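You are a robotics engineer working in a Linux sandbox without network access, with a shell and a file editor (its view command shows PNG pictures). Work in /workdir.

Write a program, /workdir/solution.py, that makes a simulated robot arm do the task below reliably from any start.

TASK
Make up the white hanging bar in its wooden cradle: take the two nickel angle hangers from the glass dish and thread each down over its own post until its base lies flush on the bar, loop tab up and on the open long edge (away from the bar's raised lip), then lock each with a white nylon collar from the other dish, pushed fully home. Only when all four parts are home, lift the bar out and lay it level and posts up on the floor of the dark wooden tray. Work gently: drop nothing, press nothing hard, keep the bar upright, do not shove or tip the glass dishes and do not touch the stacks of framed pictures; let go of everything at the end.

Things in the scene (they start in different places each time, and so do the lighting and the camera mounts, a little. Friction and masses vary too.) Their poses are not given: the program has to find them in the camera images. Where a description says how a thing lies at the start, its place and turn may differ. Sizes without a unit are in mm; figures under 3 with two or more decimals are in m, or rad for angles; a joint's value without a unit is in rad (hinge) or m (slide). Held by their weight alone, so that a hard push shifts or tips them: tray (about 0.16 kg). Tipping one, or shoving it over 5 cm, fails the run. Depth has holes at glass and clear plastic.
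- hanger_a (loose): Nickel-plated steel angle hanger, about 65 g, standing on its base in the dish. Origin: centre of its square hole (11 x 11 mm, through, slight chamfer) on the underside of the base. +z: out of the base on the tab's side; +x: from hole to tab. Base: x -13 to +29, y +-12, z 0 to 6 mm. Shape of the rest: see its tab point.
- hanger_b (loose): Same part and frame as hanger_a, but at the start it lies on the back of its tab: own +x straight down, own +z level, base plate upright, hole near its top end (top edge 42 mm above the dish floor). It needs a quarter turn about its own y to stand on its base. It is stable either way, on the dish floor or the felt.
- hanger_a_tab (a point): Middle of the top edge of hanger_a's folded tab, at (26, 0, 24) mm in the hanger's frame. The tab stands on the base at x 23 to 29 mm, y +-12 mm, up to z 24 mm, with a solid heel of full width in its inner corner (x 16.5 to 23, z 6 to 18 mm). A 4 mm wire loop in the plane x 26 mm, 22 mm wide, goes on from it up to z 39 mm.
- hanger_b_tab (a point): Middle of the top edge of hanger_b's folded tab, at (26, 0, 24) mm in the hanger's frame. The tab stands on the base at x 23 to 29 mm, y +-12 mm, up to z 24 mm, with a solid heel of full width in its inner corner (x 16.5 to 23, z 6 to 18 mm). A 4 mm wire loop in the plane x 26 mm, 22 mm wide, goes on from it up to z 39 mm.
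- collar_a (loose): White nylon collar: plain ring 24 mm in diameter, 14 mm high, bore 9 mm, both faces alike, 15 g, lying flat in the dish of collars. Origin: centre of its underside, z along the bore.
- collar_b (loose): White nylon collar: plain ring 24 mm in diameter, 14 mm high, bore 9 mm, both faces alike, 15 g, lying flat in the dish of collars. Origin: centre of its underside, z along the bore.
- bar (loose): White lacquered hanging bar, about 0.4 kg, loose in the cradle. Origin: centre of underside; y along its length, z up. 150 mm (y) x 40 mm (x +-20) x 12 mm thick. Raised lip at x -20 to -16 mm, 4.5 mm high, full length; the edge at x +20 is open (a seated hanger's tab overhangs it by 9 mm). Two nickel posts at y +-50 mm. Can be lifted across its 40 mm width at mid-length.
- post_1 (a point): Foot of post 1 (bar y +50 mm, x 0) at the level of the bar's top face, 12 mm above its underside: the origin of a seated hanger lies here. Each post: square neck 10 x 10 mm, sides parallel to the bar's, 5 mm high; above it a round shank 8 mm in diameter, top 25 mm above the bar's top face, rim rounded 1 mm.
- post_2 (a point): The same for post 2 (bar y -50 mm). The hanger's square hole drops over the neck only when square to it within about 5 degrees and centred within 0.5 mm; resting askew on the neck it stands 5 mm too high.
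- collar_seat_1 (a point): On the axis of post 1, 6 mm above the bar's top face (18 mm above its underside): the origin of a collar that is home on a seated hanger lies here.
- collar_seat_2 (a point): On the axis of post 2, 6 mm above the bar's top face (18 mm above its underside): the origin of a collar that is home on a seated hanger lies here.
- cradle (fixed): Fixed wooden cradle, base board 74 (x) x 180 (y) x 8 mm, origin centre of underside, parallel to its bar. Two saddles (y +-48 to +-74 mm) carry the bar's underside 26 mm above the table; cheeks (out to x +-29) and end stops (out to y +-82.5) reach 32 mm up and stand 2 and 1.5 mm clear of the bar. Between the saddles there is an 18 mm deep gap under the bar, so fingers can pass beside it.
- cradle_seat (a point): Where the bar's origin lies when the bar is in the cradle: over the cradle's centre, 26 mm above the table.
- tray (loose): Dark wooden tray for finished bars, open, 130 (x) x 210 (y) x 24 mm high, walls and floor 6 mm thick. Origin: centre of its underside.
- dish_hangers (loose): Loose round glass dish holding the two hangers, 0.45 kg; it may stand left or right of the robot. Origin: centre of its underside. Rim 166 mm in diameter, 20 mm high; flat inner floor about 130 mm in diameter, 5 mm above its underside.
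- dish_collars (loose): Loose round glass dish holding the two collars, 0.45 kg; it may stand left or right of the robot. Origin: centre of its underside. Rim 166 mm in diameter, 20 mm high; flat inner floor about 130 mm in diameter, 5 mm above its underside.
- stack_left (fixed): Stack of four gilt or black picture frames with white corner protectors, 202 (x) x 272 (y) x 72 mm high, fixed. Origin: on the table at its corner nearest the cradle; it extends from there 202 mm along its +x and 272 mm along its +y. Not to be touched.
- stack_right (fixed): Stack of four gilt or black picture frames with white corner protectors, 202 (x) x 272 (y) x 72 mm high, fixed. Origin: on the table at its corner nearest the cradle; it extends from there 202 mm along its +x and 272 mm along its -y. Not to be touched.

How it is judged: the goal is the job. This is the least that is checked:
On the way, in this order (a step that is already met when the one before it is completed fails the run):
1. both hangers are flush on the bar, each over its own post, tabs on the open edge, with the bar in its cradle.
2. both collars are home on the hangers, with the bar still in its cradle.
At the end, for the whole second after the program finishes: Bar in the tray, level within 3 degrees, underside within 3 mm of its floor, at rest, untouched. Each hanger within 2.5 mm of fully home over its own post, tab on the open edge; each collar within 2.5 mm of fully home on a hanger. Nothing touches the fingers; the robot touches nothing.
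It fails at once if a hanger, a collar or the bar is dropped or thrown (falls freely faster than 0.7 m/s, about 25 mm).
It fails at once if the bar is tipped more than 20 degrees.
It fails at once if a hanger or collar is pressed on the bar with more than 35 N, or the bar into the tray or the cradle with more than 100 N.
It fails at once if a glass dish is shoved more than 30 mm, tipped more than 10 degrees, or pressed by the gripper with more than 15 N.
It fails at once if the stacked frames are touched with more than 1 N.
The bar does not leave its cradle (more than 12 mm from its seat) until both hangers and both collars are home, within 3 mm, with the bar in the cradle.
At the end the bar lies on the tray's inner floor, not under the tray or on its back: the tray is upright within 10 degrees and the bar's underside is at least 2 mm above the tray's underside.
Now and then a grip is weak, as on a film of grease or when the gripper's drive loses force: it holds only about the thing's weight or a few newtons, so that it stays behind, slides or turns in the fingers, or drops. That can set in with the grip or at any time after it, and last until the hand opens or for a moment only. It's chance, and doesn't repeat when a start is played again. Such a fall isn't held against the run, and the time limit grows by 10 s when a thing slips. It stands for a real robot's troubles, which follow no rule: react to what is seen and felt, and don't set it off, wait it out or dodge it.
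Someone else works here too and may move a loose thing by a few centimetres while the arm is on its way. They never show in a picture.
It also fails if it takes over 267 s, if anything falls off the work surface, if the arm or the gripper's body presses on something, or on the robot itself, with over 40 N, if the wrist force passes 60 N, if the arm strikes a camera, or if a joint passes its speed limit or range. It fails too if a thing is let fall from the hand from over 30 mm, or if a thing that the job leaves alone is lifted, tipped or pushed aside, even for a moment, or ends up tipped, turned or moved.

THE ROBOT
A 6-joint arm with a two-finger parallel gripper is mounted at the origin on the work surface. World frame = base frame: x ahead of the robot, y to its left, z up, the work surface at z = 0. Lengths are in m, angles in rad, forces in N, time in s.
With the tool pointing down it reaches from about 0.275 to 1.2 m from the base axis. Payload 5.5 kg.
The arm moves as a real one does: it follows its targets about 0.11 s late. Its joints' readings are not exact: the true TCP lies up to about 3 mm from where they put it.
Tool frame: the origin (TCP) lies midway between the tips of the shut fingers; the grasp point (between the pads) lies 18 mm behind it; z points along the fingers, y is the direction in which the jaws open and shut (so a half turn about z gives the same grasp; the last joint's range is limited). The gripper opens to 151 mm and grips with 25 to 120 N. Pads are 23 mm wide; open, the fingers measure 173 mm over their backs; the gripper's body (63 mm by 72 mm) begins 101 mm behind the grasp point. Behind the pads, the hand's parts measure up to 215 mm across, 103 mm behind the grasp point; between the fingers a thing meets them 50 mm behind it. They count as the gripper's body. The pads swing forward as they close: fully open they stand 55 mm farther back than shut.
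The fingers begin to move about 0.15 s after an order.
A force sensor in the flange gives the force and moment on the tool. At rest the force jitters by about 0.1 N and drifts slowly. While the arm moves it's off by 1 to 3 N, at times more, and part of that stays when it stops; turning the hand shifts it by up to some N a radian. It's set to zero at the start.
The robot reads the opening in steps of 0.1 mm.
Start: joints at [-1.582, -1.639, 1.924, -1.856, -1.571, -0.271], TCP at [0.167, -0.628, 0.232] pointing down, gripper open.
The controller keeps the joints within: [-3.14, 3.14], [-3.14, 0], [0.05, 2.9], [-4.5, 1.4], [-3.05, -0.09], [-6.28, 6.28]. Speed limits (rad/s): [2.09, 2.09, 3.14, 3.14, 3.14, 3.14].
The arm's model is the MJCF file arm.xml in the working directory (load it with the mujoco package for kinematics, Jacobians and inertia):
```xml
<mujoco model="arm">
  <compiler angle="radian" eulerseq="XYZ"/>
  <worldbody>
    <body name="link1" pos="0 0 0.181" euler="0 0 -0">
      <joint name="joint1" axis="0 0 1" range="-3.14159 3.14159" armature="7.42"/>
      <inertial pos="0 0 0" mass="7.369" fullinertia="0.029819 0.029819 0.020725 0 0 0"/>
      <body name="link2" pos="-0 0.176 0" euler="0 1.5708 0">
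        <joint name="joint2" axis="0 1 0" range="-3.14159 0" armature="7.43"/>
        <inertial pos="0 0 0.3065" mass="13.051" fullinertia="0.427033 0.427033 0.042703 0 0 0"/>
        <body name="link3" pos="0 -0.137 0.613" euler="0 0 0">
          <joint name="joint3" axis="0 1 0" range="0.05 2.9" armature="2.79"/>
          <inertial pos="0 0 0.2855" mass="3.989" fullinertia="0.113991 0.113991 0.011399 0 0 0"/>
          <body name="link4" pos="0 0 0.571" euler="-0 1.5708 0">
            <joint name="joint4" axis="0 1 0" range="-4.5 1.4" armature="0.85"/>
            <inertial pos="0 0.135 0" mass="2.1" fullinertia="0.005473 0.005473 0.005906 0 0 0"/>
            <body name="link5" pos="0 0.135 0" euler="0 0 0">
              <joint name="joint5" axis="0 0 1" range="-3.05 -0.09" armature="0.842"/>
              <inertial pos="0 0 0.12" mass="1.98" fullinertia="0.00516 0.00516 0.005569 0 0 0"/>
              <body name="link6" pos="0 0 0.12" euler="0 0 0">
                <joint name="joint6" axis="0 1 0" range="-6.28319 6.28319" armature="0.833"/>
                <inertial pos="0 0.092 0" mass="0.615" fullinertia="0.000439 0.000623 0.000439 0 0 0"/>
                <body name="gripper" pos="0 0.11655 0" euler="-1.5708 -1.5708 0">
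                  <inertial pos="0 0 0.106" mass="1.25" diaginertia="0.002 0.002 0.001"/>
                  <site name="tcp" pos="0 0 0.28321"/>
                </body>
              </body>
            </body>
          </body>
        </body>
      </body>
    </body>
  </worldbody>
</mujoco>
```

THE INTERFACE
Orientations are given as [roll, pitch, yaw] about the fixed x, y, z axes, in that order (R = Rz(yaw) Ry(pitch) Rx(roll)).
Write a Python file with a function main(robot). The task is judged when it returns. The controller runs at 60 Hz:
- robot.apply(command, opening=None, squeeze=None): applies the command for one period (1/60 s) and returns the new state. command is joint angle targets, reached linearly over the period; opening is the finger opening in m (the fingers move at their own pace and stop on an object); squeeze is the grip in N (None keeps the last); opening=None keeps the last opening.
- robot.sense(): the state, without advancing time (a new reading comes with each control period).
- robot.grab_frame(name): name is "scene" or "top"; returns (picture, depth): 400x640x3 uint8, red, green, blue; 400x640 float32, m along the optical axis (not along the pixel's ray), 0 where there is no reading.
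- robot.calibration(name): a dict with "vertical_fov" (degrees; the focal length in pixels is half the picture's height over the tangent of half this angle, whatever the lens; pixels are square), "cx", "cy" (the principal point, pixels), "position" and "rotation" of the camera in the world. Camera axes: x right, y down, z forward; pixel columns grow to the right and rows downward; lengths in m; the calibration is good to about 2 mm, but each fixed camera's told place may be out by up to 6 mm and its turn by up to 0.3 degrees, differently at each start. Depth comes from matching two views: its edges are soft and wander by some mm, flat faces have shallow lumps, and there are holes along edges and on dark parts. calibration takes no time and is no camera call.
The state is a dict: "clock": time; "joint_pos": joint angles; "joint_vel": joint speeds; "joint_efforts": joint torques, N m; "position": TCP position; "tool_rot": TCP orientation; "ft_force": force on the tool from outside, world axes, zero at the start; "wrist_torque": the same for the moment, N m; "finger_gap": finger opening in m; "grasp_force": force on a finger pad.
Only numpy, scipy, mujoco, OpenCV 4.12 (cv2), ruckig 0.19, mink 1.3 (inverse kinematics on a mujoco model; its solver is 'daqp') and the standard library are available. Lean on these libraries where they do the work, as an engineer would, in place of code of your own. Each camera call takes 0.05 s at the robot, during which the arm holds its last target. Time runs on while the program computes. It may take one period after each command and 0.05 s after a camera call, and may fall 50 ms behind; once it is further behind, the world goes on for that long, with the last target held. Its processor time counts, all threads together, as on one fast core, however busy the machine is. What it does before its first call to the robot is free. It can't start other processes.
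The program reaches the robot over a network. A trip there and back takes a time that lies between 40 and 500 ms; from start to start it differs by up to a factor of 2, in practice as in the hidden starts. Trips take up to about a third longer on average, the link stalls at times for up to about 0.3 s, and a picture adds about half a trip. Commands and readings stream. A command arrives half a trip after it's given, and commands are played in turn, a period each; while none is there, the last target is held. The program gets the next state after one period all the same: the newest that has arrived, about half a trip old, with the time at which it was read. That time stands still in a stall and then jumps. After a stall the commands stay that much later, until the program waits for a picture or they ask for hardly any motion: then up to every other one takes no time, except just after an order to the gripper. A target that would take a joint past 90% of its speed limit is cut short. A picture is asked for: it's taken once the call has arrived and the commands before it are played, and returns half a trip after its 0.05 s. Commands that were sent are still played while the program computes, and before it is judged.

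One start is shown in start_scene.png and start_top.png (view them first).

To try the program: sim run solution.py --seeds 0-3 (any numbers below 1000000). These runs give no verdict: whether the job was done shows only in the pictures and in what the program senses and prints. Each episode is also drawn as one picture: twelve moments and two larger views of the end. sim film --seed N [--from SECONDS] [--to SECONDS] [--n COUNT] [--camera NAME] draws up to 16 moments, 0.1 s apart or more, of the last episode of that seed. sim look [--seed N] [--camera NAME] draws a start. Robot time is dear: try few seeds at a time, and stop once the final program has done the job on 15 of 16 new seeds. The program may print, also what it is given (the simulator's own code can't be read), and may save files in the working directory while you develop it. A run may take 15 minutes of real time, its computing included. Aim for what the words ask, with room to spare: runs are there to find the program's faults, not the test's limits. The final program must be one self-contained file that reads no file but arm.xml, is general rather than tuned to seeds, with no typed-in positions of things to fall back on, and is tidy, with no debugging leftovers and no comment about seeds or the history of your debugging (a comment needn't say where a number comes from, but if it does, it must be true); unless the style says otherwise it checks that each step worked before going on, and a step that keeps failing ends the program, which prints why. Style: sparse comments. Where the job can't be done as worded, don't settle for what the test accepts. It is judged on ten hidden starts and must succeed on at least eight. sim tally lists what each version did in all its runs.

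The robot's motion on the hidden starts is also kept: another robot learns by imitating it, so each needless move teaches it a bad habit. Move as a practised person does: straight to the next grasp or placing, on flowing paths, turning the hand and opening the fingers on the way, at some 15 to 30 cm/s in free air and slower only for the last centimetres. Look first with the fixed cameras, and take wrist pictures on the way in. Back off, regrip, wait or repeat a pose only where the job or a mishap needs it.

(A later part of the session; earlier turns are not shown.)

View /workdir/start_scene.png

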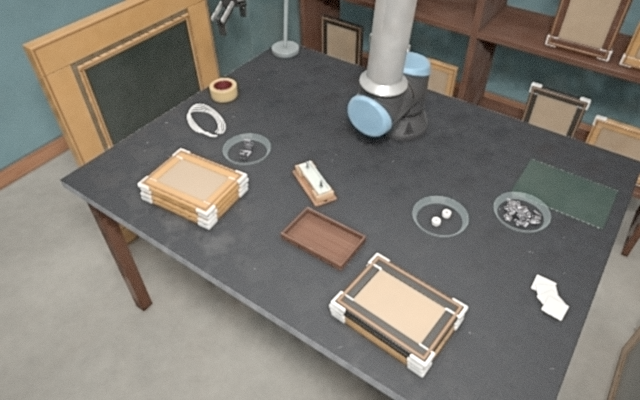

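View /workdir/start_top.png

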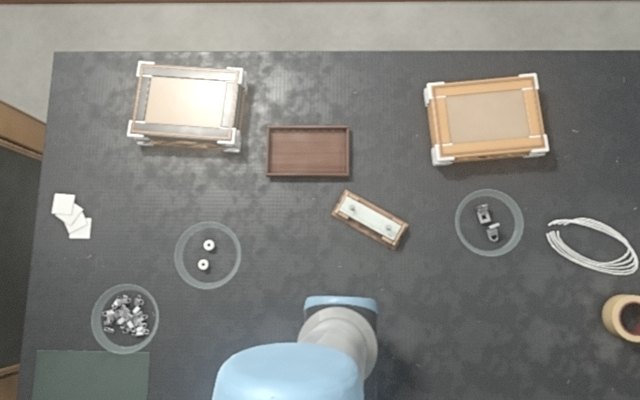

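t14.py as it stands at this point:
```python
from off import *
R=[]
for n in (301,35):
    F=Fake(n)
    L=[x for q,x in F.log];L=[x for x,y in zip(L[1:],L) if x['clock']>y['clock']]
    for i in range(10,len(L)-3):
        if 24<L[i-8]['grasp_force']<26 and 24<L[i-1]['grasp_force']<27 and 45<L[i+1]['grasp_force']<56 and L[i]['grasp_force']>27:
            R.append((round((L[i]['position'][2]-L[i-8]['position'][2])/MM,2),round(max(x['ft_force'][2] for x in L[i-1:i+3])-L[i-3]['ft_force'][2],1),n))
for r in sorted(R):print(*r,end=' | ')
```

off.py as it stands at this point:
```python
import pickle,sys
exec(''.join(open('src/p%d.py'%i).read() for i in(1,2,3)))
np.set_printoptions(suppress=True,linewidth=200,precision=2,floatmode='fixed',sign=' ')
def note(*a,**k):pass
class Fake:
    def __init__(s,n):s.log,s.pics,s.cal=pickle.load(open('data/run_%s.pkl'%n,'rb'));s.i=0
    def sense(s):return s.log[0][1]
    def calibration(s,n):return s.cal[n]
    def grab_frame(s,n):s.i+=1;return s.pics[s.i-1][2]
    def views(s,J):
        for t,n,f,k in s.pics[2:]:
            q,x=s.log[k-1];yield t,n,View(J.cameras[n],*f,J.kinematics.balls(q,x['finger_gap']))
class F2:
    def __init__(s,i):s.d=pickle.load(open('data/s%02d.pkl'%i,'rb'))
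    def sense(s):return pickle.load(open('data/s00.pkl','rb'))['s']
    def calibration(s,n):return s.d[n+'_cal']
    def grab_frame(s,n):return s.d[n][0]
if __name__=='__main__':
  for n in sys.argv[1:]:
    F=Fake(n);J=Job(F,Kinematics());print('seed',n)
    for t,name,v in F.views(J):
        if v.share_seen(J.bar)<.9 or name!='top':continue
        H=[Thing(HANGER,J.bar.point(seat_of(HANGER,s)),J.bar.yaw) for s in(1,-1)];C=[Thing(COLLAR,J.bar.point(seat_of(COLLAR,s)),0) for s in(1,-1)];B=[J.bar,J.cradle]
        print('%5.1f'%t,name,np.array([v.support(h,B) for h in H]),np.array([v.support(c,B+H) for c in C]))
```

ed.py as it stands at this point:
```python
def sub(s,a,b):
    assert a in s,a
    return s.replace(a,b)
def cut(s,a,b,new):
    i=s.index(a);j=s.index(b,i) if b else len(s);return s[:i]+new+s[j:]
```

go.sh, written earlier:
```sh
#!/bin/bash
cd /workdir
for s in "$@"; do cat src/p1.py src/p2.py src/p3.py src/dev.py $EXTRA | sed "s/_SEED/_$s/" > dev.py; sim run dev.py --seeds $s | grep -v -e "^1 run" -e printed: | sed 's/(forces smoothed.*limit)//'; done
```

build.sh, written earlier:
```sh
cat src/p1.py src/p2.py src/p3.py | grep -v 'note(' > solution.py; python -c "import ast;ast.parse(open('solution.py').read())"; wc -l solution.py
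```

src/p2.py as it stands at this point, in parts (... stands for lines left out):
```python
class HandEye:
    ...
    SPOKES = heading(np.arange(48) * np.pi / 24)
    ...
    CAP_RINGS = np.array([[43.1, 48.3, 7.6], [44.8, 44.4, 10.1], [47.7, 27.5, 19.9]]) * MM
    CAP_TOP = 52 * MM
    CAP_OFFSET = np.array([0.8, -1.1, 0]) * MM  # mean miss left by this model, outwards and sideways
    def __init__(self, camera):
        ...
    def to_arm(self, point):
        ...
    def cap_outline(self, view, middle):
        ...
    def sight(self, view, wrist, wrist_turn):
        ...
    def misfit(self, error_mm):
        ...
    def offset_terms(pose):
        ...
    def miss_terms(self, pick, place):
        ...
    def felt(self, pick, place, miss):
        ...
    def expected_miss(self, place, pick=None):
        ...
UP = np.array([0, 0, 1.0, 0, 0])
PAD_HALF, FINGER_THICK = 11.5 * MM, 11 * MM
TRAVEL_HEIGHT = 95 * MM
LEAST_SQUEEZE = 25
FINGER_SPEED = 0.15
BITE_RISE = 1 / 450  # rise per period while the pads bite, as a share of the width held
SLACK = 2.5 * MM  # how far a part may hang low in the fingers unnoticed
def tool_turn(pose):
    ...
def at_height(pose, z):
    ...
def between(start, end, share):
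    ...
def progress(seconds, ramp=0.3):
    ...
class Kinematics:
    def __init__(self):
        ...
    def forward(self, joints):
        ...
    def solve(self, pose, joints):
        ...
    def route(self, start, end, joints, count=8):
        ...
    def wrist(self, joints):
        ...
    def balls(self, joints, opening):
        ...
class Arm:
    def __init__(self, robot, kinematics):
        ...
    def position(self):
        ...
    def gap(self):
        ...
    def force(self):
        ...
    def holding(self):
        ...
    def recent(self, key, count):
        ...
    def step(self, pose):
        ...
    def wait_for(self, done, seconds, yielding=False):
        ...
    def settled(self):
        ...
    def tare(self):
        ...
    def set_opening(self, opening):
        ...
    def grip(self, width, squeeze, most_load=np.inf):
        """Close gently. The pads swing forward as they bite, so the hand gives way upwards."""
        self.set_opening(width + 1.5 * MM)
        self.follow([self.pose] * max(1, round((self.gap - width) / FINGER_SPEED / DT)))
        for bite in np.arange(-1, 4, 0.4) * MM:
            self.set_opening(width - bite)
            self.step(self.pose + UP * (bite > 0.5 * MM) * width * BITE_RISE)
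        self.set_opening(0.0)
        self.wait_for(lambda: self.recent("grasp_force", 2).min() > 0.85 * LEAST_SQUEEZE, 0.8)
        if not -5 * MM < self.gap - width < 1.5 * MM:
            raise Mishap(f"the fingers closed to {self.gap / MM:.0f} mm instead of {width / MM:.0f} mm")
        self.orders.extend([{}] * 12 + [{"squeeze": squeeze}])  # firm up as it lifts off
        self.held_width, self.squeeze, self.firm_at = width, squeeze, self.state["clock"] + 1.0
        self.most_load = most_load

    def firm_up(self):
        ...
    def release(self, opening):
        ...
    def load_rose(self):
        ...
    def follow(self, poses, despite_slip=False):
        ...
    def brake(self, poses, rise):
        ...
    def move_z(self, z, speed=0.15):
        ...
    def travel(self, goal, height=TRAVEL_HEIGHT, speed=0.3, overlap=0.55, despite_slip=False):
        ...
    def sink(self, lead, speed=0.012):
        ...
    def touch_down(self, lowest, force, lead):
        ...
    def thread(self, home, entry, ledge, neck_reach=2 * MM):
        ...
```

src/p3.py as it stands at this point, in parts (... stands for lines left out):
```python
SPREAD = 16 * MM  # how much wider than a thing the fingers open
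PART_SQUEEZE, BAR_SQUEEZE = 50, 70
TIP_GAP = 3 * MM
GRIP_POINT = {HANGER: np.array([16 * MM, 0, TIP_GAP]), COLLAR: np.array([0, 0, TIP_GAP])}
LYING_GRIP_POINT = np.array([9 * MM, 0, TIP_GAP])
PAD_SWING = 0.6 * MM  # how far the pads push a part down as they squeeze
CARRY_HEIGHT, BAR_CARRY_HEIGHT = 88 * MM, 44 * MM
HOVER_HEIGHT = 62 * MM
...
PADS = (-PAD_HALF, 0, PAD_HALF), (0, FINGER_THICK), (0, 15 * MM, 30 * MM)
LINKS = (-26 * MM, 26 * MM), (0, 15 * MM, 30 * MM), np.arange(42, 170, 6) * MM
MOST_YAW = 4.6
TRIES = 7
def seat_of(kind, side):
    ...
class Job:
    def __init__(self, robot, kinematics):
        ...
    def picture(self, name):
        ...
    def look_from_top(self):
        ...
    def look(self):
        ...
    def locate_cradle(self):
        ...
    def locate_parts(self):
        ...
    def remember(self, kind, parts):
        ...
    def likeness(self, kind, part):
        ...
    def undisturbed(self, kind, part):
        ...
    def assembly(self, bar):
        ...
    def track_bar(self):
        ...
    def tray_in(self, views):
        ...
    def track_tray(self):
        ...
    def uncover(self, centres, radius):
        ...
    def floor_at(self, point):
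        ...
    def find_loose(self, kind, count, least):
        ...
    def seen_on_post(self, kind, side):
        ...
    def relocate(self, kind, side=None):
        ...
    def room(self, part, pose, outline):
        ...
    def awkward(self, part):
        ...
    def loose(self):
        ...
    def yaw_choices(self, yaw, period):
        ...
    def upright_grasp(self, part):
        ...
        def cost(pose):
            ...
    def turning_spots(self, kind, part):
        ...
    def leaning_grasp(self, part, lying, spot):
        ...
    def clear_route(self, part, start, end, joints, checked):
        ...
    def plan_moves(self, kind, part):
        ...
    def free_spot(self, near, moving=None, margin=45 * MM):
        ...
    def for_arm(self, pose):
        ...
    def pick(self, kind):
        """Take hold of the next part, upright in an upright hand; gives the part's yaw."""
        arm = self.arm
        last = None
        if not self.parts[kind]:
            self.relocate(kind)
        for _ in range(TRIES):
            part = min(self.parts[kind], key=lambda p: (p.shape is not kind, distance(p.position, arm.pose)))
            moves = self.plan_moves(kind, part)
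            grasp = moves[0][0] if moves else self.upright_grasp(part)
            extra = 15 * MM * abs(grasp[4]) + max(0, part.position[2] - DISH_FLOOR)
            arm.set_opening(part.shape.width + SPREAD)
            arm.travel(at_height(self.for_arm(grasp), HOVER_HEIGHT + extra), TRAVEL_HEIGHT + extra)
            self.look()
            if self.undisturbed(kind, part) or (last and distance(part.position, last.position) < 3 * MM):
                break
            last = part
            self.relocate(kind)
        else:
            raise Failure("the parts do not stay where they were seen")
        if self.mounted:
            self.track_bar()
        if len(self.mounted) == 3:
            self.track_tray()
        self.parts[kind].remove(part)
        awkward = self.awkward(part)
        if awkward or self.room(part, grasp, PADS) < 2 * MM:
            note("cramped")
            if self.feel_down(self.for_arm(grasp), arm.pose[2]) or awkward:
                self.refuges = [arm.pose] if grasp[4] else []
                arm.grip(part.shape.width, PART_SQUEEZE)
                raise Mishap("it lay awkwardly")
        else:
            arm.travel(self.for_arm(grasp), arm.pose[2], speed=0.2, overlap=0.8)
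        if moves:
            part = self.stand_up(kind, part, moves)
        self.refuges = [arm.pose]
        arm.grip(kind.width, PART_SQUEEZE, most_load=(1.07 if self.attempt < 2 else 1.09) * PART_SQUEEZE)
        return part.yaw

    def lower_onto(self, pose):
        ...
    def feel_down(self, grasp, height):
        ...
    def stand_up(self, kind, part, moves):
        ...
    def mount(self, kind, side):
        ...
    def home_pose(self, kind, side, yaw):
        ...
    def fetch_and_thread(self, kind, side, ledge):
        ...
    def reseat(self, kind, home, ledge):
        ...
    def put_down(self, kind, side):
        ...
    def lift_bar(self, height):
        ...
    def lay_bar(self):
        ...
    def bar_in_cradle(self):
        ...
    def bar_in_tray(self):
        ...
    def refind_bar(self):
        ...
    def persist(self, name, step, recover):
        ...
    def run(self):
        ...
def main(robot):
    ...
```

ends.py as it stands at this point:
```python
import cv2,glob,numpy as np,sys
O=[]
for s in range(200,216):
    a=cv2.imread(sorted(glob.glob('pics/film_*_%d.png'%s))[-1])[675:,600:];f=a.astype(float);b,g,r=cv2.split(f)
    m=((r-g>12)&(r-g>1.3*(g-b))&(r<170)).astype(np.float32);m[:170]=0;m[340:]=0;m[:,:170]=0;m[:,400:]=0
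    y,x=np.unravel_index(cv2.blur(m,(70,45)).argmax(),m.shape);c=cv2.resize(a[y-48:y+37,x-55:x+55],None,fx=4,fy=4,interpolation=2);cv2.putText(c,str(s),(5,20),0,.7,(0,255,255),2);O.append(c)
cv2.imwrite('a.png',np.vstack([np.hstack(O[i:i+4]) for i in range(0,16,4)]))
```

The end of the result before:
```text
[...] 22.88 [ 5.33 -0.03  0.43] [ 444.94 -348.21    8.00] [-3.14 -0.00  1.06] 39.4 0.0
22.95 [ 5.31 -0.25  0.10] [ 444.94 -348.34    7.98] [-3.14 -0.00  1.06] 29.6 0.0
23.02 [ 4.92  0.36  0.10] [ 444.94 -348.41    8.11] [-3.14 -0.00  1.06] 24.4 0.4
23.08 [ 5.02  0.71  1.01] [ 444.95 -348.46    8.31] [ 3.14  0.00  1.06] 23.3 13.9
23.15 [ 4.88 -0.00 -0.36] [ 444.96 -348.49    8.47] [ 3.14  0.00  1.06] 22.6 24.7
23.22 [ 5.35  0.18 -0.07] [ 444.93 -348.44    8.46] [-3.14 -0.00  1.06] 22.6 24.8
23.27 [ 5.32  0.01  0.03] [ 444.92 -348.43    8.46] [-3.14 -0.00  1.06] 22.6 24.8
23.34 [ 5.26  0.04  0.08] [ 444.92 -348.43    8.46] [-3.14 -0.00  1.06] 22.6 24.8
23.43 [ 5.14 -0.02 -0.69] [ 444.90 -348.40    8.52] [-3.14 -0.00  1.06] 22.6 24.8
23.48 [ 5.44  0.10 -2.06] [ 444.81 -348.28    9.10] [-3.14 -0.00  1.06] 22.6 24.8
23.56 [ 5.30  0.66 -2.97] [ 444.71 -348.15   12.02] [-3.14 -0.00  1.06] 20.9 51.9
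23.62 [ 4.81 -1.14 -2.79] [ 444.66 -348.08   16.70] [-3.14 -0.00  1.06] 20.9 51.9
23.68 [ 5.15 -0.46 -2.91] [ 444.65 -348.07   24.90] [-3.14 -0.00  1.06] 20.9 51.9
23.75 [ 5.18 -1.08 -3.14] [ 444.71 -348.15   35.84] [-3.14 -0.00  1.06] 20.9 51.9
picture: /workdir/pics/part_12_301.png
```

```bash
cd /workdir && bash build.sh; ./go.sh 306 35 2>&1 | grep -v "tray \[\|likeness\|loose" | tail -60; sed -i 's/for n in (.*/for n in (306,35):/' t14.py; python t14.py; python - <<'E'
from off import *
for n in(306,35):
  F=Fake(n)
  f=np.array([np.linalg.norm(x['ft_force']) for q,x in F.log]);t=np.array([x['clock'] for q,x in F.log])
  for i in np.nonzero(f>14)[0][::3]:print(n,round(t[i],2),F.log[i][1]['ft_force'],F.log[i][1]['position']/MM)
E
```

```text
1420 solution.py
seed 306: ran (107.37 s, 8.68 s of it while the program computed)
  peaks : {'wrist_N': 7.65, 'joint_speed': 0.27}; upsets: ['tray was moved 31 mm at 5.1 s']
    5.8 SHIFTED 55.247487924194445
    6.1 mishap
    first hanger: it slipped in the fingers
    21.0 SHIFTED 55.24879713077098
    21.3 mishap
    first hanger: it slipped in the fingers
    35.7 SHIFTED 55.255689722980605
    36.1 mishap
    first hanger: it slipped in the fingers
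    50.4 SHIFTED 55.253631460655015
    50.7 mishap
    first hanger: it slipped in the fingers
    65.0 SHIFTED 55.25114141484664
    65.3 mishap
    first hanger: it slipped in the fingers
    79.7 SHIFTED 55.24901481665438
    80.0 mishap
    first hanger: it slipped in the fingers
    94.5 SHIFTED 55.25287309268606
    94.9 mishap
    first hanger: it slipped in the fingers
    Stopped: first hanger went wrong 7 times
seed 306 drawn, picture: /workdir/pics/film_110_306.png
seed 35: ran (101.63 s, 7.27 s of it while the program computed)
  peaks : {'wrist_N': 7.61, 'joint_speed': 0.29}
    5.3 SHIFTED 55.221020224840395
    5.6 mishap
    first hanger: it slipped in the fingers
    19.3 SHIFTED 55.19621634735728
    19.6 mishap
    first hanger: it slipped in the fingers
    33.0 SHIFTED 55.17263623375584
    33.3 mishap
    first hanger: it slipped in the fingers
    46.8 SHIFTED 55.20673259281466
    47.1 mishap
    first hanger: it slipped in the fingers
    61.0 SHIFTED 55.19874886555499
    61.4 mishap
    first hanger: it slipped in the fingers
    75.2 SHIFTED 55.19884182365786
    75.5 mishap
    first hanger: it slipped in the fingers
    89.0 SHIFTED 55.188153454827855
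    89.3 mishap
    first hanger: it slipped in the fingers
    Stopped: first hanger went wrong 7 times
seed 35 drawn, picture: /workdir/pics/film_111_35.png
1.57 -0.4 306 | 1.58 -0.8 306 | 1.58 -0.6 306 | 1.58 -0.5 35 | 1.59 0.1 35 | 1.6 -0.4 306 | 1.89 -0.4 306 | 1.9 -0.7 35 | 1.9 -0.5 306 | 1.9 0.4 35 | 2.25 -0.1 35 | 2.25 -0.1 306 | 2.25 0.1 35 | 2.63 -0.3 35 |
```

```bash
cd /workdir && python - <<'E'
from off import *
import glob
for f in sorted(glob.glob('data/run_*.pkl')):
    n=f[9:-4];F=Fake(n)
    L=[x for q,x in F.log];L=[x for x,y in zip(L[1:],L) if x['clock']>y['clock']]
    g=np.array([x['grasp_force'] for x in L]);gap=np.array([x['finger_gap'] for x in L])/MM
    on=np.r_[0,g>.3,0].astype(int);out=[]
    for a,b in zip(np.nonzero(np.diff(on)>0)[0],np.nonzero(np.diff(on)<0)[0]):
        lv=[]
        for i in range(a,b-5):
            if np.ptp(g[i:i+5])<.25 and (not lv or abs(g[i]-lv[-1][0])>1.5):lv.append((g[i],gap[i]))
        if lv:out.append('>'.join('%.1f/%.1f'%l for l in lv[:5] if abs(l[0]-24.8)>.5))
    print(n,' | '.join(out[:12]))
E
```

```text
0 51.0/20.9 | 52.6/18.9 | 50.6/21.0 | 50.3/19.3 | 50.3/19.4>52.9/18.8>54.7/18.8>53.1/18.8
1 25.5/22.4>50.3/20.7>52.0/20.7 | 25.5/21.4>52.2/18.7 | 50.1/21.0 | 50.5/19.3 | 50.6/19.8 | 25.9/38.7>72.3/36.2
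10 51.1/20.9 | 53.1/19.0 | 53.2/19.2 | 2.9/23.8 | 50.9/21.0 | 50.4/19.9>51.9/19.8 | 50.7/19.8>52.2/19.8 | 25.9/38.8>73.1/36.4
11 50.8/20.9 | 53.4/19.2 | 2.9/23.8 | 50.7/21.0 | 50.7/19.0 | 50.6/19.2>52.1/19.2 | 25.9/38.9>73.4/36.5
Traceback (most recent call last):
  File "<stdin>", line 4, in <module>
  File "/workdir/off.py", line 6, in __init__
    def __init__(s,n):s.log,s.pics,s.cal=pickle.load(open('data/run_%s.pkl'%n,'rb'));s.i=0
                                         ~~~~~~~~~~~^^^^^^^^^^^^^^^^^^^^^^^^^^^^^^^^
_pickle.UnpicklingError: pickle data was truncated
```

```bash
cd /workdir && rm data/run_12.pkl; cat > t15.py <<'E'
from off import *
import glob
for f in ['data/run_%s.pkl'%a for a in sys.argv[1:]] or sorted(glob.glob('data/run_*.pkl')):
    n=f[9:-4];F=Fake(n)
    L=[x for q,x in F.log];L=[x for x,y in zip(L[1:],L) if x['clock']>y['clock']]
    g=np.array([x['grasp_force'] for x in L]);gap=np.array([x['finger_gap'] for x in L])/MM
    on=np.r_[0,g>.3,0].astype(int);out=[]
    for a,b in zip(np.nonzero(np.diff(on)>0)[0],np.nonzero(np.diff(on)<0)[0]):
        lv=[]
        for i in range(a,b-5):
            if np.ptp(g[i:i+5])<.25 and (not lv or abs(g[i]-lv[-1][0])>1.5):lv.append((g[i],gap[i]))
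        if lv:out.append('>'.join('%.1f/%.1f'%l for l in lv[:5] if abs(l[0]-24.8)>.5))
    print(n,' | '.join(out[:12]))
E
python t15.py
```

```text
0 51.0/20.9 | 52.6/18.9 | 50.6/21.0 | 50.3/19.3 | 50.3/19.4>52.9/18.8>54.7/18.8>53.1/18.8
1 25.5/22.4>50.3/20.7>52.0/20.7 | 25.5/21.4>52.2/18.7 | 50.1/21.0 | 50.5/19.3 | 50.6/19.8 | 25.9/38.7>72.3/36.2
10 51.1/20.9 | 53.1/19.0 | 53.2/19.2 | 2.9/23.8 | 50.9/21.0 | 50.4/19.9>51.9/19.8 | 50.7/19.8>52.2/19.8 | 25.9/38.8>73.1/36.4
11 50.8/20.9 | 53.4/19.2 | 2.9/23.8 | 50.7/21.0 | 50.7/19.0 | 50.6/19.2>52.1/19.2 | 25.9/38.9>73.4/36.5
13 50.9/20.9 | 52.8/19.0 | 50.9/20.9 | 50.3/19.6 | 50.3/19.6 | 25.7/38.8>72.9/36.4
14 51.0/20.9 | 52.3/19.3 | 51.1/21.0 | 50.7/19.6 | 50.6/19.5 | 25.8/38.8>73.0/36.5>74.7/36.4>72.7/36.4
15 50.6/20.9 | 52.9/19.2 | 51.2/21.0 | 50.4/19.8 | 50.7/19.8 | 13.9/39.4>25.8/38.8>73.0/36.4
16 50.9/21.0 | 52.8/19.0 | 50.3/20.9 | 50.5/19.4>52.2/19.4 | 50.8/19.0 | 25.8/38.8>73.1/36.4
17 50.6/20.9 | 53.5/21.8 | 52.9/19.0 | 52.1/20.9 | 50.6/19.8 | 50.4/19.8 | 67.7/37.0>72.3/36.5
18 50.8/20.9 | 52.0/20.7 | 53.5/21.8 | 53.3/19.2 | 50.6/21.0 | 52.2/20.7>17.5/22.9>15.9/23.1 | 51.1/20.4 | 0.7/22.9 | 50.8/19.0 | 50.6/19.6 | 25.7/38.8>71.9/36.4
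19 50.8/20.9 | 51.0/20.4 | 53.4/19.2 | 17.7/23.1 | 50.9/20.9 | 50.6/19.4 | 49.7/20.0 | 50.8/19.0 | 51.1/19.0>52.6/19.0 | 25.6/38.8>71.8/36.4 | 3.4/0.0 | 0.3/38.2
2 50.5/20.7>55.2/20.3 | 51.4/20.7 | 55.6/18.8 | 54.5/20.5 | 51.0/21.0 | 50.3/19.4 | 50.8/19.0
20 51.0/21.0 | 52.1/19.0 | 50.7/20.9 | 50.8/19.0 | 50.9/19.0 | 25.7/38.8>72.0/36.4 | 25.8/38.8>71.9/36.5>79.7/34.9
202 51.3/21.0 | 52.6/19.2 | 50.8/20.9 | 50.4/19.8>52.1/19.6 | 50.4/19.8 | 25.8/38.9>71.7/36.5
207 50.4/20.9 | 52.6/18.9 | 50.5/20.7 | 50.7/19.8 | 50.6/19.8 | 25.7/38.8>71.8/36.5
21 50.4/20.9 | 22.6/22.0 | 25.3/21.7>7.8/23.3>55.0/18.5 | 52.8/19.0 | 50.7/21.0 | 50.4/19.6 | 50.4/19.8 | 25.8/38.8>72.1/36.4
3 51.1/21.0 | 52.3/19.2 | 50.8/20.9 | 50.7/19.6 | 50.4/19.6
301 52.0/20.9 | 52.6/19.4 | 51.9/20.9 | 52.6/19.3 | 52.4/19.3 | 25.9/38.8>17.0/39.2 | 25.8/38.8>72.1/36.4
306 55.3/20.6 | 25.4/22.6>55.2/20.6 | 55.3/20.6 | 55.3/20.6 | 55.3/20.6 | 55.2/20.6 | 55.3/20.6
35 55.2/20.5 | 55.2/20.5 | 55.2/20.5 | 55.3/20.5 | 55.3/20.5 | 55.2/20.5 | 55.2/20.5
4 50.6/20.9 | 25.3/21.7>52.8/19.2 | 51.2/21.0 | 50.3/19.5>52.5/19.4>50.8/19.4 | 50.3/19.5
5 51.1/21.0 | 52.7/19.3 | 50.5/20.9>11.8/23.3 | 51.5/20.6 | 50.6/19.3>52.4/18.8>10.3/22.2 | 51.1/19.0 | 50.7/19.8>54.5/18.4 | 20.7/21.6>53.2/19.3 | 25.6/38.8>73.0/36.2
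6 30.3/22.2>28.6/22.3 | 52.3/20.7>53.8/20.7 | 52.2/19.2 | 9.5/23.4>55.4/20.5 | 50.3/21.0 | 50.8/19.0 | 50.8/19.0>16.0/21.8>14.2/22.0 | 51.1/19.0 | 25.8/38.8>72.8/36.2
7 50.6/20.9 | 9.3/23.3 | 52.2/19.6 | 51.4/20.9>19.8/22.8>18.2/22.9 | 55.3/20.5 | 22.0/22.7 | 51.6/20.9 | 50.7/19.2 | 50.7/19.2 | 25.8/38.8>73.3/36.4
8 51.7/21.0 | 52.6/19.4 | 50.5/20.9 | 50.9/19.0 | 50.8/19.0 | 26.2/38.7>72.9/36.1
9 50.8/20.9 | 52.4/19.0 | 50.4/21.0 | 50.6/19.4 | 50.6/19.3 | 25.8/38.8>73.0/36.2
```

```bash
cd /workdir && python - <<'E'
from ed import *
s=open('src/p2.py').read()
s=sub(s,"""        self.orders.extend([{}] * 12 + [{"squeeze": squeeze}])  # firm up as it lifts off
""","""        rising = [{"squeeze": force} for force in np.linspace(LEAST_SQUEEZE, squeeze, 9)]
        self.orders.extend([{}] * 8 + rising)  # firm up as it lifts off
""")
open('src/p2.py','w').write(s)
s=open('src/p3.py').read()
s=sub(s,"most_load=(1.07 if self.attempt < 2 else 1.09) * PART_SQUEEZE)","most_load=1.075 * PART_SQUEEZE if self.attempt < 3 else np.inf)")
open('src/p3.py','w').write(s)
E
bash build.sh; ./go.sh 306 308 2>&1 | grep -v "tray \[\|likeness\|loose" | tail -60; python t15.py 306 308; cat > t16.py <<'E'
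from off import *
for n in sys.argv[1:]:
  F=Fake(n)
  f=np.array([np.linalg.norm(x['ft_force']) for q,x in F.log]);t=np.array([x['clock'] for q,x in F.log])
  g=f.copy()
  for k in range(4):
    i=g.argmax();g[max(0,i-40):i+40]=0;print(n,round(t[i],2),F.log[i][1]['ft_force'],F.log[i][1]['position']/MM)
  G=np.array([x['grasp_force'] for q,x in F.log]);z=np.array([x['ft_force'][2] for q,x in F.log])
  print('taps',[round(z[i-8:i+6].max()-z[i-12],1) for i in np.nonzero((G[1:]>40)&(G[:-1]<=40))[0]])
E
python t16.py 306 308
```

```text
1421 solution.py
seed 306: ran (62.09 s, 1.32 s of it while the program computed)
  peaks : {'wrist_N': 20.61, 'joint_speed': 0.63}; upsets: ['tray was moved 31 mm at 5.1 s']
    7.7 thread 51.3
    10.9   stuck 4.9
    12.4 seated: miss [-0.16 -0.19  0.12] aim [0. 0.]
    21.9 stood at [-0.02] [ 3.76 -0.52] [3.76 1.05]
    26.3 thread 51.0
    27.4   stuck 24.7
    30.7   stuck 4.7
    33.2 seated: miss [ 2.01 -0.32  0.02] aim [-0.03 -0.07]
    39.5 thread 51.4
    40.6   stuck 18.9
    43.0 seated: miss [ 0.07 -0.35  0.22] aim [-0.17 -0.25]
    49.5 thread 51.4
    50.6   stuck 18.8
    52.8 seated: miss [ 0.38 -0.55  0.21] aim [ 0.16 -0.18]
    53.1 bar yaws [np.float64(1.5201934804492974), np.float64(-1.6213991731404958)] 3.0884490890264145 -0.05060284634559921 -0.08726646259971647
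    59.4 bar down 0.03750107494471244
    The bar is made up and lies in the tray.
seed 306 drawn, picture: /workdir/pics/film_112_306.png
seed 308: ran (59.77 s, 1.32 s of it while the program computed)
  peaks : {'wrist_N': 13.33, 'joint_speed': 0.63}; upsets: ['tray was moved 21 mm at 6.6 s']
    7.4 thread 51.2
    10.6   stuck 4.9
    12.0 seated: miss [0.26 0.01 0.12] aim [0. 0.]
    20.4 stood at [2.6] [-2.01  0.52] [-2.01 -1.05]
    24.9 thread 51.2
    29.1 seated: miss [0.29 0.01 0.12] aim [0.17 0.12]
    36.4 thread 51.6
    39.7 seated: miss [ 0.36 -0.12  0.23] aim [0.09 0.12]
    46.7 thread 51.6
    47.9   stuck 18.8
    50.1 seated: miss [0.47 0.05 0.11] aim [0.07 0.13]
    50.4 bar yaws [np.float64(1.7002408427410356), np.float64(-1.4413518108487575), np.float64(-4.582944464438551)] 0.13243025052022617 0.1294445159461391 0.0
    57.1 bar down 0.1506537951160257
    The bar is made up and lies in the tray.
seed 308 drawn, picture: /workdir/pics/film_113_308.png
306 51.4/20.9 | 52.0/19.3 | 51.0/21.0 | 51.4/19.6 | 51.5/19.5 | 25.8/38.8>72.1/36.4
308 51.4/20.9 | 52.0/19.2 | 51.3/20.9 | 51.8/18.9 | 51.8/18.9 | 25.7/38.8>72.0/36.4
306 59.56 [-10.11  -2.66  21.94] [614.52 -65.49   6.08]
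306 52.9 [-5.81 -5.05 16.32] [ 455.14   23.21   47.72]
306 43.08 [-4.04 -4.46 15.14] [449.30 -77.20  47.72]
306 33.28 [-1.61 -2.89 12.94] [468.12 -78.46  41.54]
taps [np.float64(-0.1), np.float64(-0.2), np.float64(-0.1), np.float64(-0.2), np.float64(0.2), np.float64(4.9)]
308 57.22 [-4.46  0.39 15.47] [ 610.48   34.57    6.17]
308 50.19 [-4.29 -0.27 12.90] [ 436.21   19.76   47.67]
308 29.13 [-3.40  1.25 12.47] [465.75 -78.17  41.62]
308 39.78 [-3.11  0.93 12.16] [449.67 -80.32  47.77]
taps [np.float64(0.0), np.float64(-0.6), np.float64(-0.1), np.float64(0.0), np.float64(-0.3), np.float64(8.1)]
```

```bash
cd /workdir && sim run solution.py --seeds 400-407 2>&1 | sed 's/(forces smoothed.*limit)//' | grep -v drawn
```

```text
seed 400: ran (71.78 s, 1.99 s of it while the program computed)
  peaks : {'wrist_N': 17.35, 'joint_speed': 0.64}
  printed:
    second hanger: it slipped in the fingers
    The bar is made up and lies in the tray.
seed 401: ran (65.39 s, 2.02 s of it while the program computed)
  peaks : {'wrist_N': 12.14, 'joint_speed': 0.63}; upsets: ['tray was moved 19 mm at 3.9 s']
  printed:
    bar: it may not lie flat
    The bar is made up and lies in the tray.
seed 402: ran (57.97 s, 1.6 s of it while the program computed)
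  peaks : {'wrist_N': 17.04, 'joint_speed': 0.63}; upsets: ['tray was moved 20 mm at 6.6 s']
  printed:
    The bar is made up and lies in the tray.
seed 403: ran (59.61 s, 1.53 s of it while the program computed)
  peaks : {'wrist_N': 15.2, 'joint_speed': 0.63}; upsets: ['tray was moved 28 mm at 6.9 s']
  printed:
    The bar is made up and lies in the tray.
seed 404: ran (64.12 s, 1.53 s of it while the program computed)
  peaks : {'wrist_N': 13.66, 'joint_speed': 0.63}; upsets: ['tray was moved 27 mm at 4.3 s']
  printed:
    The bar is made up and lies in the tray.
seed 405: ran (70.71 s, 2.32 s of it while the program computed)
  peaks : {'wrist_N': 14.65, 'joint_speed': 0.63}
  printed:
    second hanger: it slipped in the fingers
    The bar is made up and lies in the tray.
seed 406: ran (64.16 s, 1.38 s of it while the program computed)
  peaks : {'wrist_N': 14.44, 'joint_speed': 0.63}
  printed:
    The bar is made up and lies in the tray.
seed 407: ran (83.53 s, 2.12 s of it while the program computed)
  peaks : {'wrist_N': 15.94, 'joint_speed': 0.63}
  printed:
    first hanger: it slipped in the fingers
    first collar: it slipped in the fingers
    The bar is made up and lies in the tray.
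8 run
```

```bash
cd /workdir && sim run solution.py --seeds 408-415 2>&1 | sed 's/(forces smoothed.*limit)//' | grep -v drawn; sed -i 's/range(200,216)/range(400,416)/' ends.py; python ends.py; sim tally | tail -8
```

View /workdir/a.png

```text
seed 408: ran (66.29 s, 2.36 s of it while the program computed)
  peaks : {'wrist_N': 14.98, 'joint_speed': 0.63}; upsets: ['tray was moved 26 mm at 3.9 s']
  printed:
    second hanger: it turned in the fingers
    The bar is made up and lies in the tray.
seed 409: ran (59.32 s, 1.33 s of it while the program computed)
  peaks : {'wrist_N': 11.76, 'joint_speed': 0.63}
  printed:
    The bar is made up and lies in the tray.
seed 410: stopped at 16.07 s: the force at the wrist passed 60 N (16.07 s, 3.75 s of it while the program computed)
  peaks : {'wrist_N': 62.56, 'joint_speed': 0.27}
seed 411: ran (60.06 s, 1.47 s of it while the program computed)
  peaks : {'wrist_N': 16.51, 'joint_speed': 0.63}; upsets: ['tray was moved 29 mm at 6.8 s']
  printed:
    The bar is made up and lies in the tray.
seed 412: ran (68.25 s, 1.86 s of it while the program computed)
  peaks : {'wrist_N': 18.37, 'joint_speed': 0.63}
  printed:
    The bar is made up and lies in the tray.
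seed 413: ran (65.14 s, 1.14 s of it while the program computed)
  peaks : {'wrist_N': 16.71, 'joint_speed': 0.63}; upsets: ['tray was moved 29 mm at 3.8 s']
  printed:
    The bar is made up and lies in the tray.
seed 414: ran (79.47 s, 2.42 s of it while the program computed)
  peaks : {'wrist_N': 17.11, 'joint_speed': 0.63}
  printed:
    second hanger: it slipped in the fingers
    The bar is made up and lies in the tray.
seed 415: ran (79.26 s, 2.54 s of it while the program computed)
  peaks : {'wrist_N': 15.83, 'joint_speed': 0.63}
  printed:
    second hanger: it slipped in the fingers
    first collar: it slipped in the fingers
    The bar is made up and lies in the tray.
8 run
version 46, dev.py: 1 runs, on seeds 301; peak wrist force 30 N, highest fall 0 mm, largest shift of a thing to be left alone 0 mm
version 47, dev.py: 1 runs, on seeds 301; peak wrist force 13 N, highest fall 0 mm, largest shift of a thing to be left alone 0 mm
version 48, dev.py: 1 runs, on seeds 35; peak wrist force 17 N, highest fall 0 mm, largest shift of a thing to be left alone 0 mm
version 49, dev.py: 1 runs, on seeds 306; peak wrist force 8 N, highest fall 0 mm, largest shift of a thing to be left alone 0 mm
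version 50, dev.py: 1 runs, on seeds 35; peak wrist force 8 N, highest fall 0 mm, largest shift of a thing to be left alone 0 mm
version 51, dev.py: 1 runs, on seeds 306; peak wrist force 21 N, highest fall 0 mm, largest shift of a thing to be left alone 0 mm
version 52, dev.py: 1 runs, on seeds 308; peak wrist force 13 N, highest fall 0 mm, largest shift of a thing to be left alone 0 mm
version 53, solution.py as it stands: 16 runs, on seeds 400-415; peak wrist force 63 N, highest fall 1 mm, largest shift of a thing to be left alone 0 mm
```

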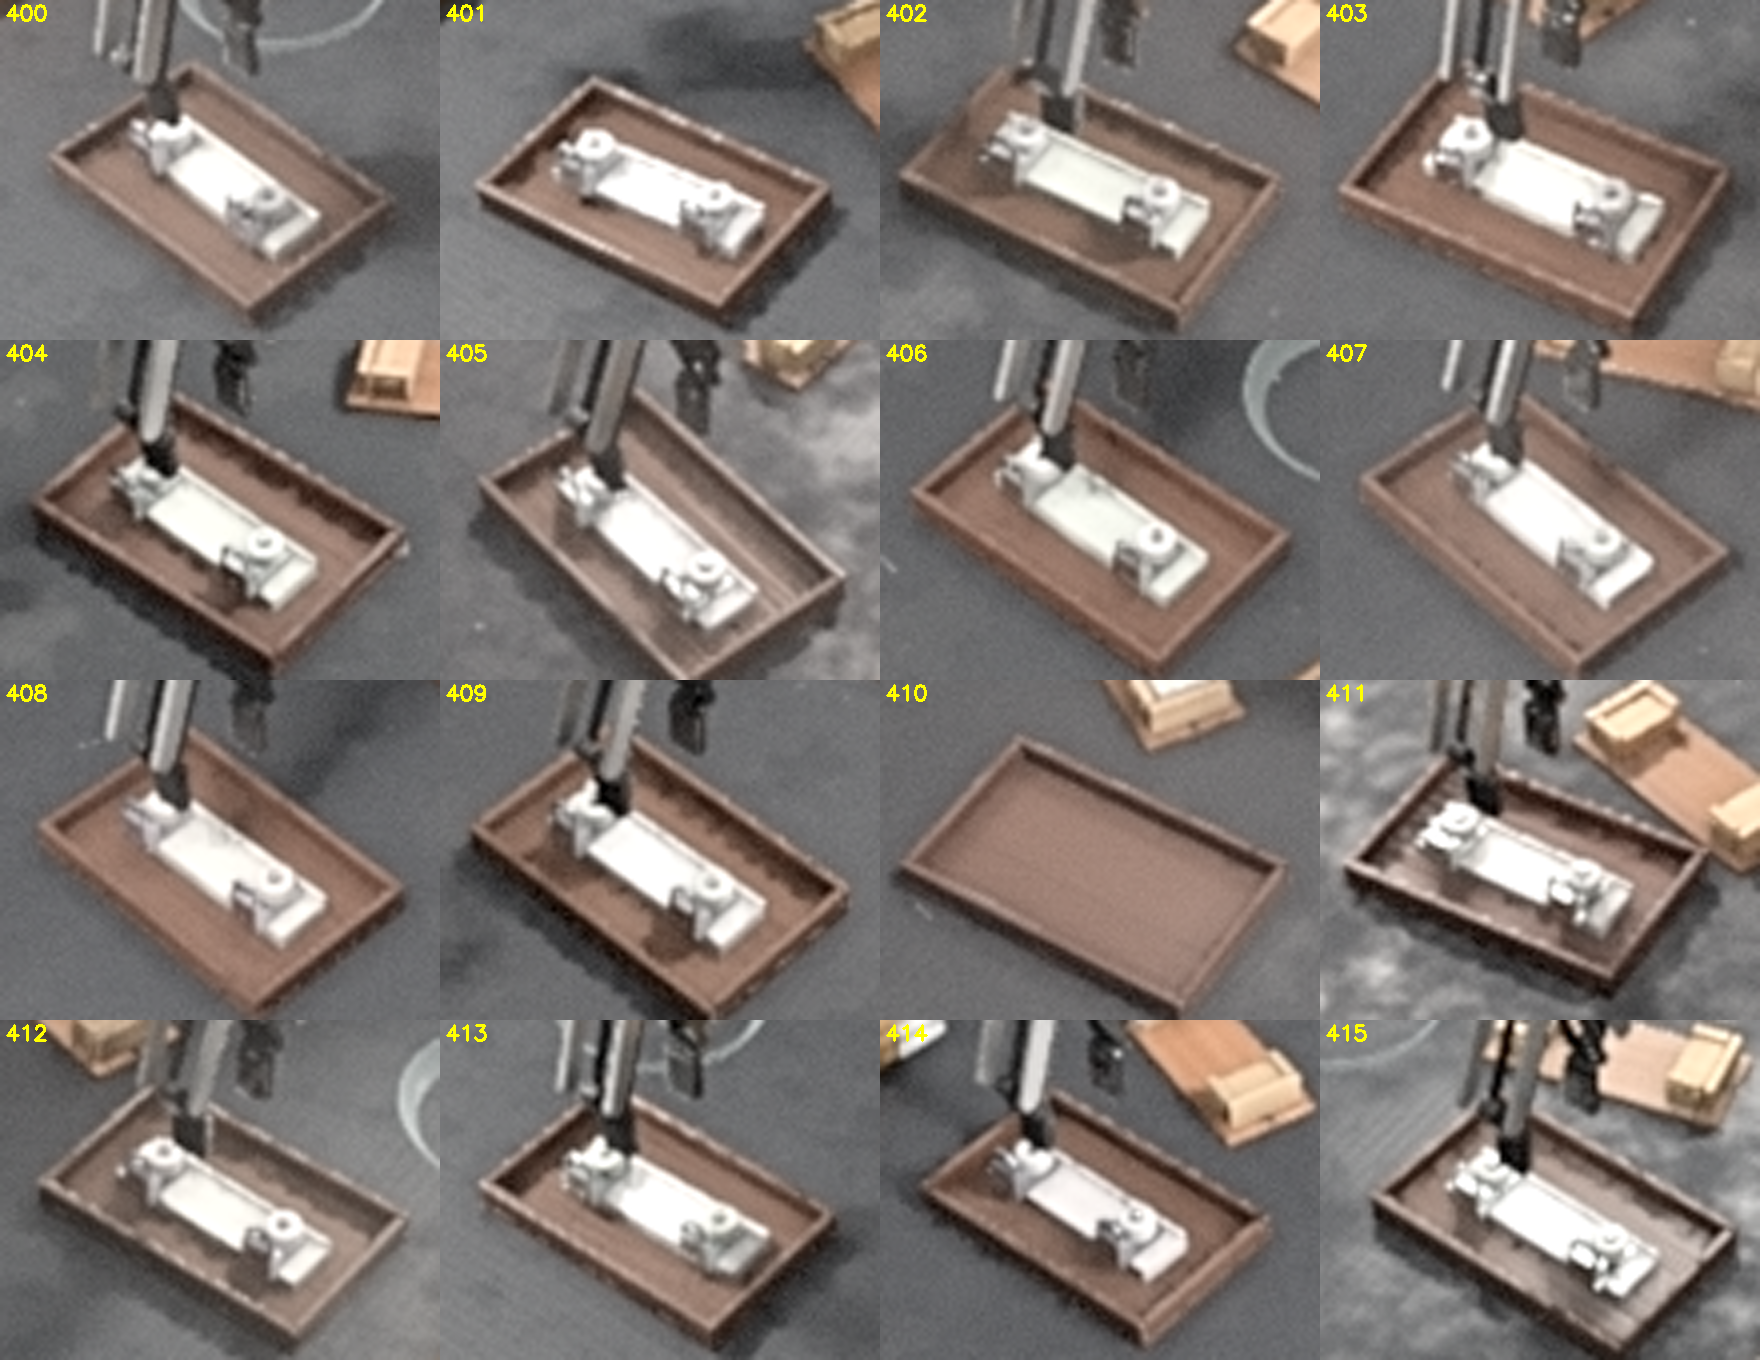

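```bash
cd /workdir && cp pics/film_*_410.png b.png; sim film --seed 410 --n 12 --camera top; cat grab.py
```

View /workdir/b.png

```text
picture: /workdir/pics/part_13_410.png
import pickle
def main(robot):
    d={}
    for n in ('top','scene'):
        d[n+'_cal']=robot.calibration(n)
        d[n]=[robot.grab_frame(n) for i in range(3)]
    print(robot.sense()['clock'])
    pickle.dump(d,open('data/g.pkl','wb'))
```

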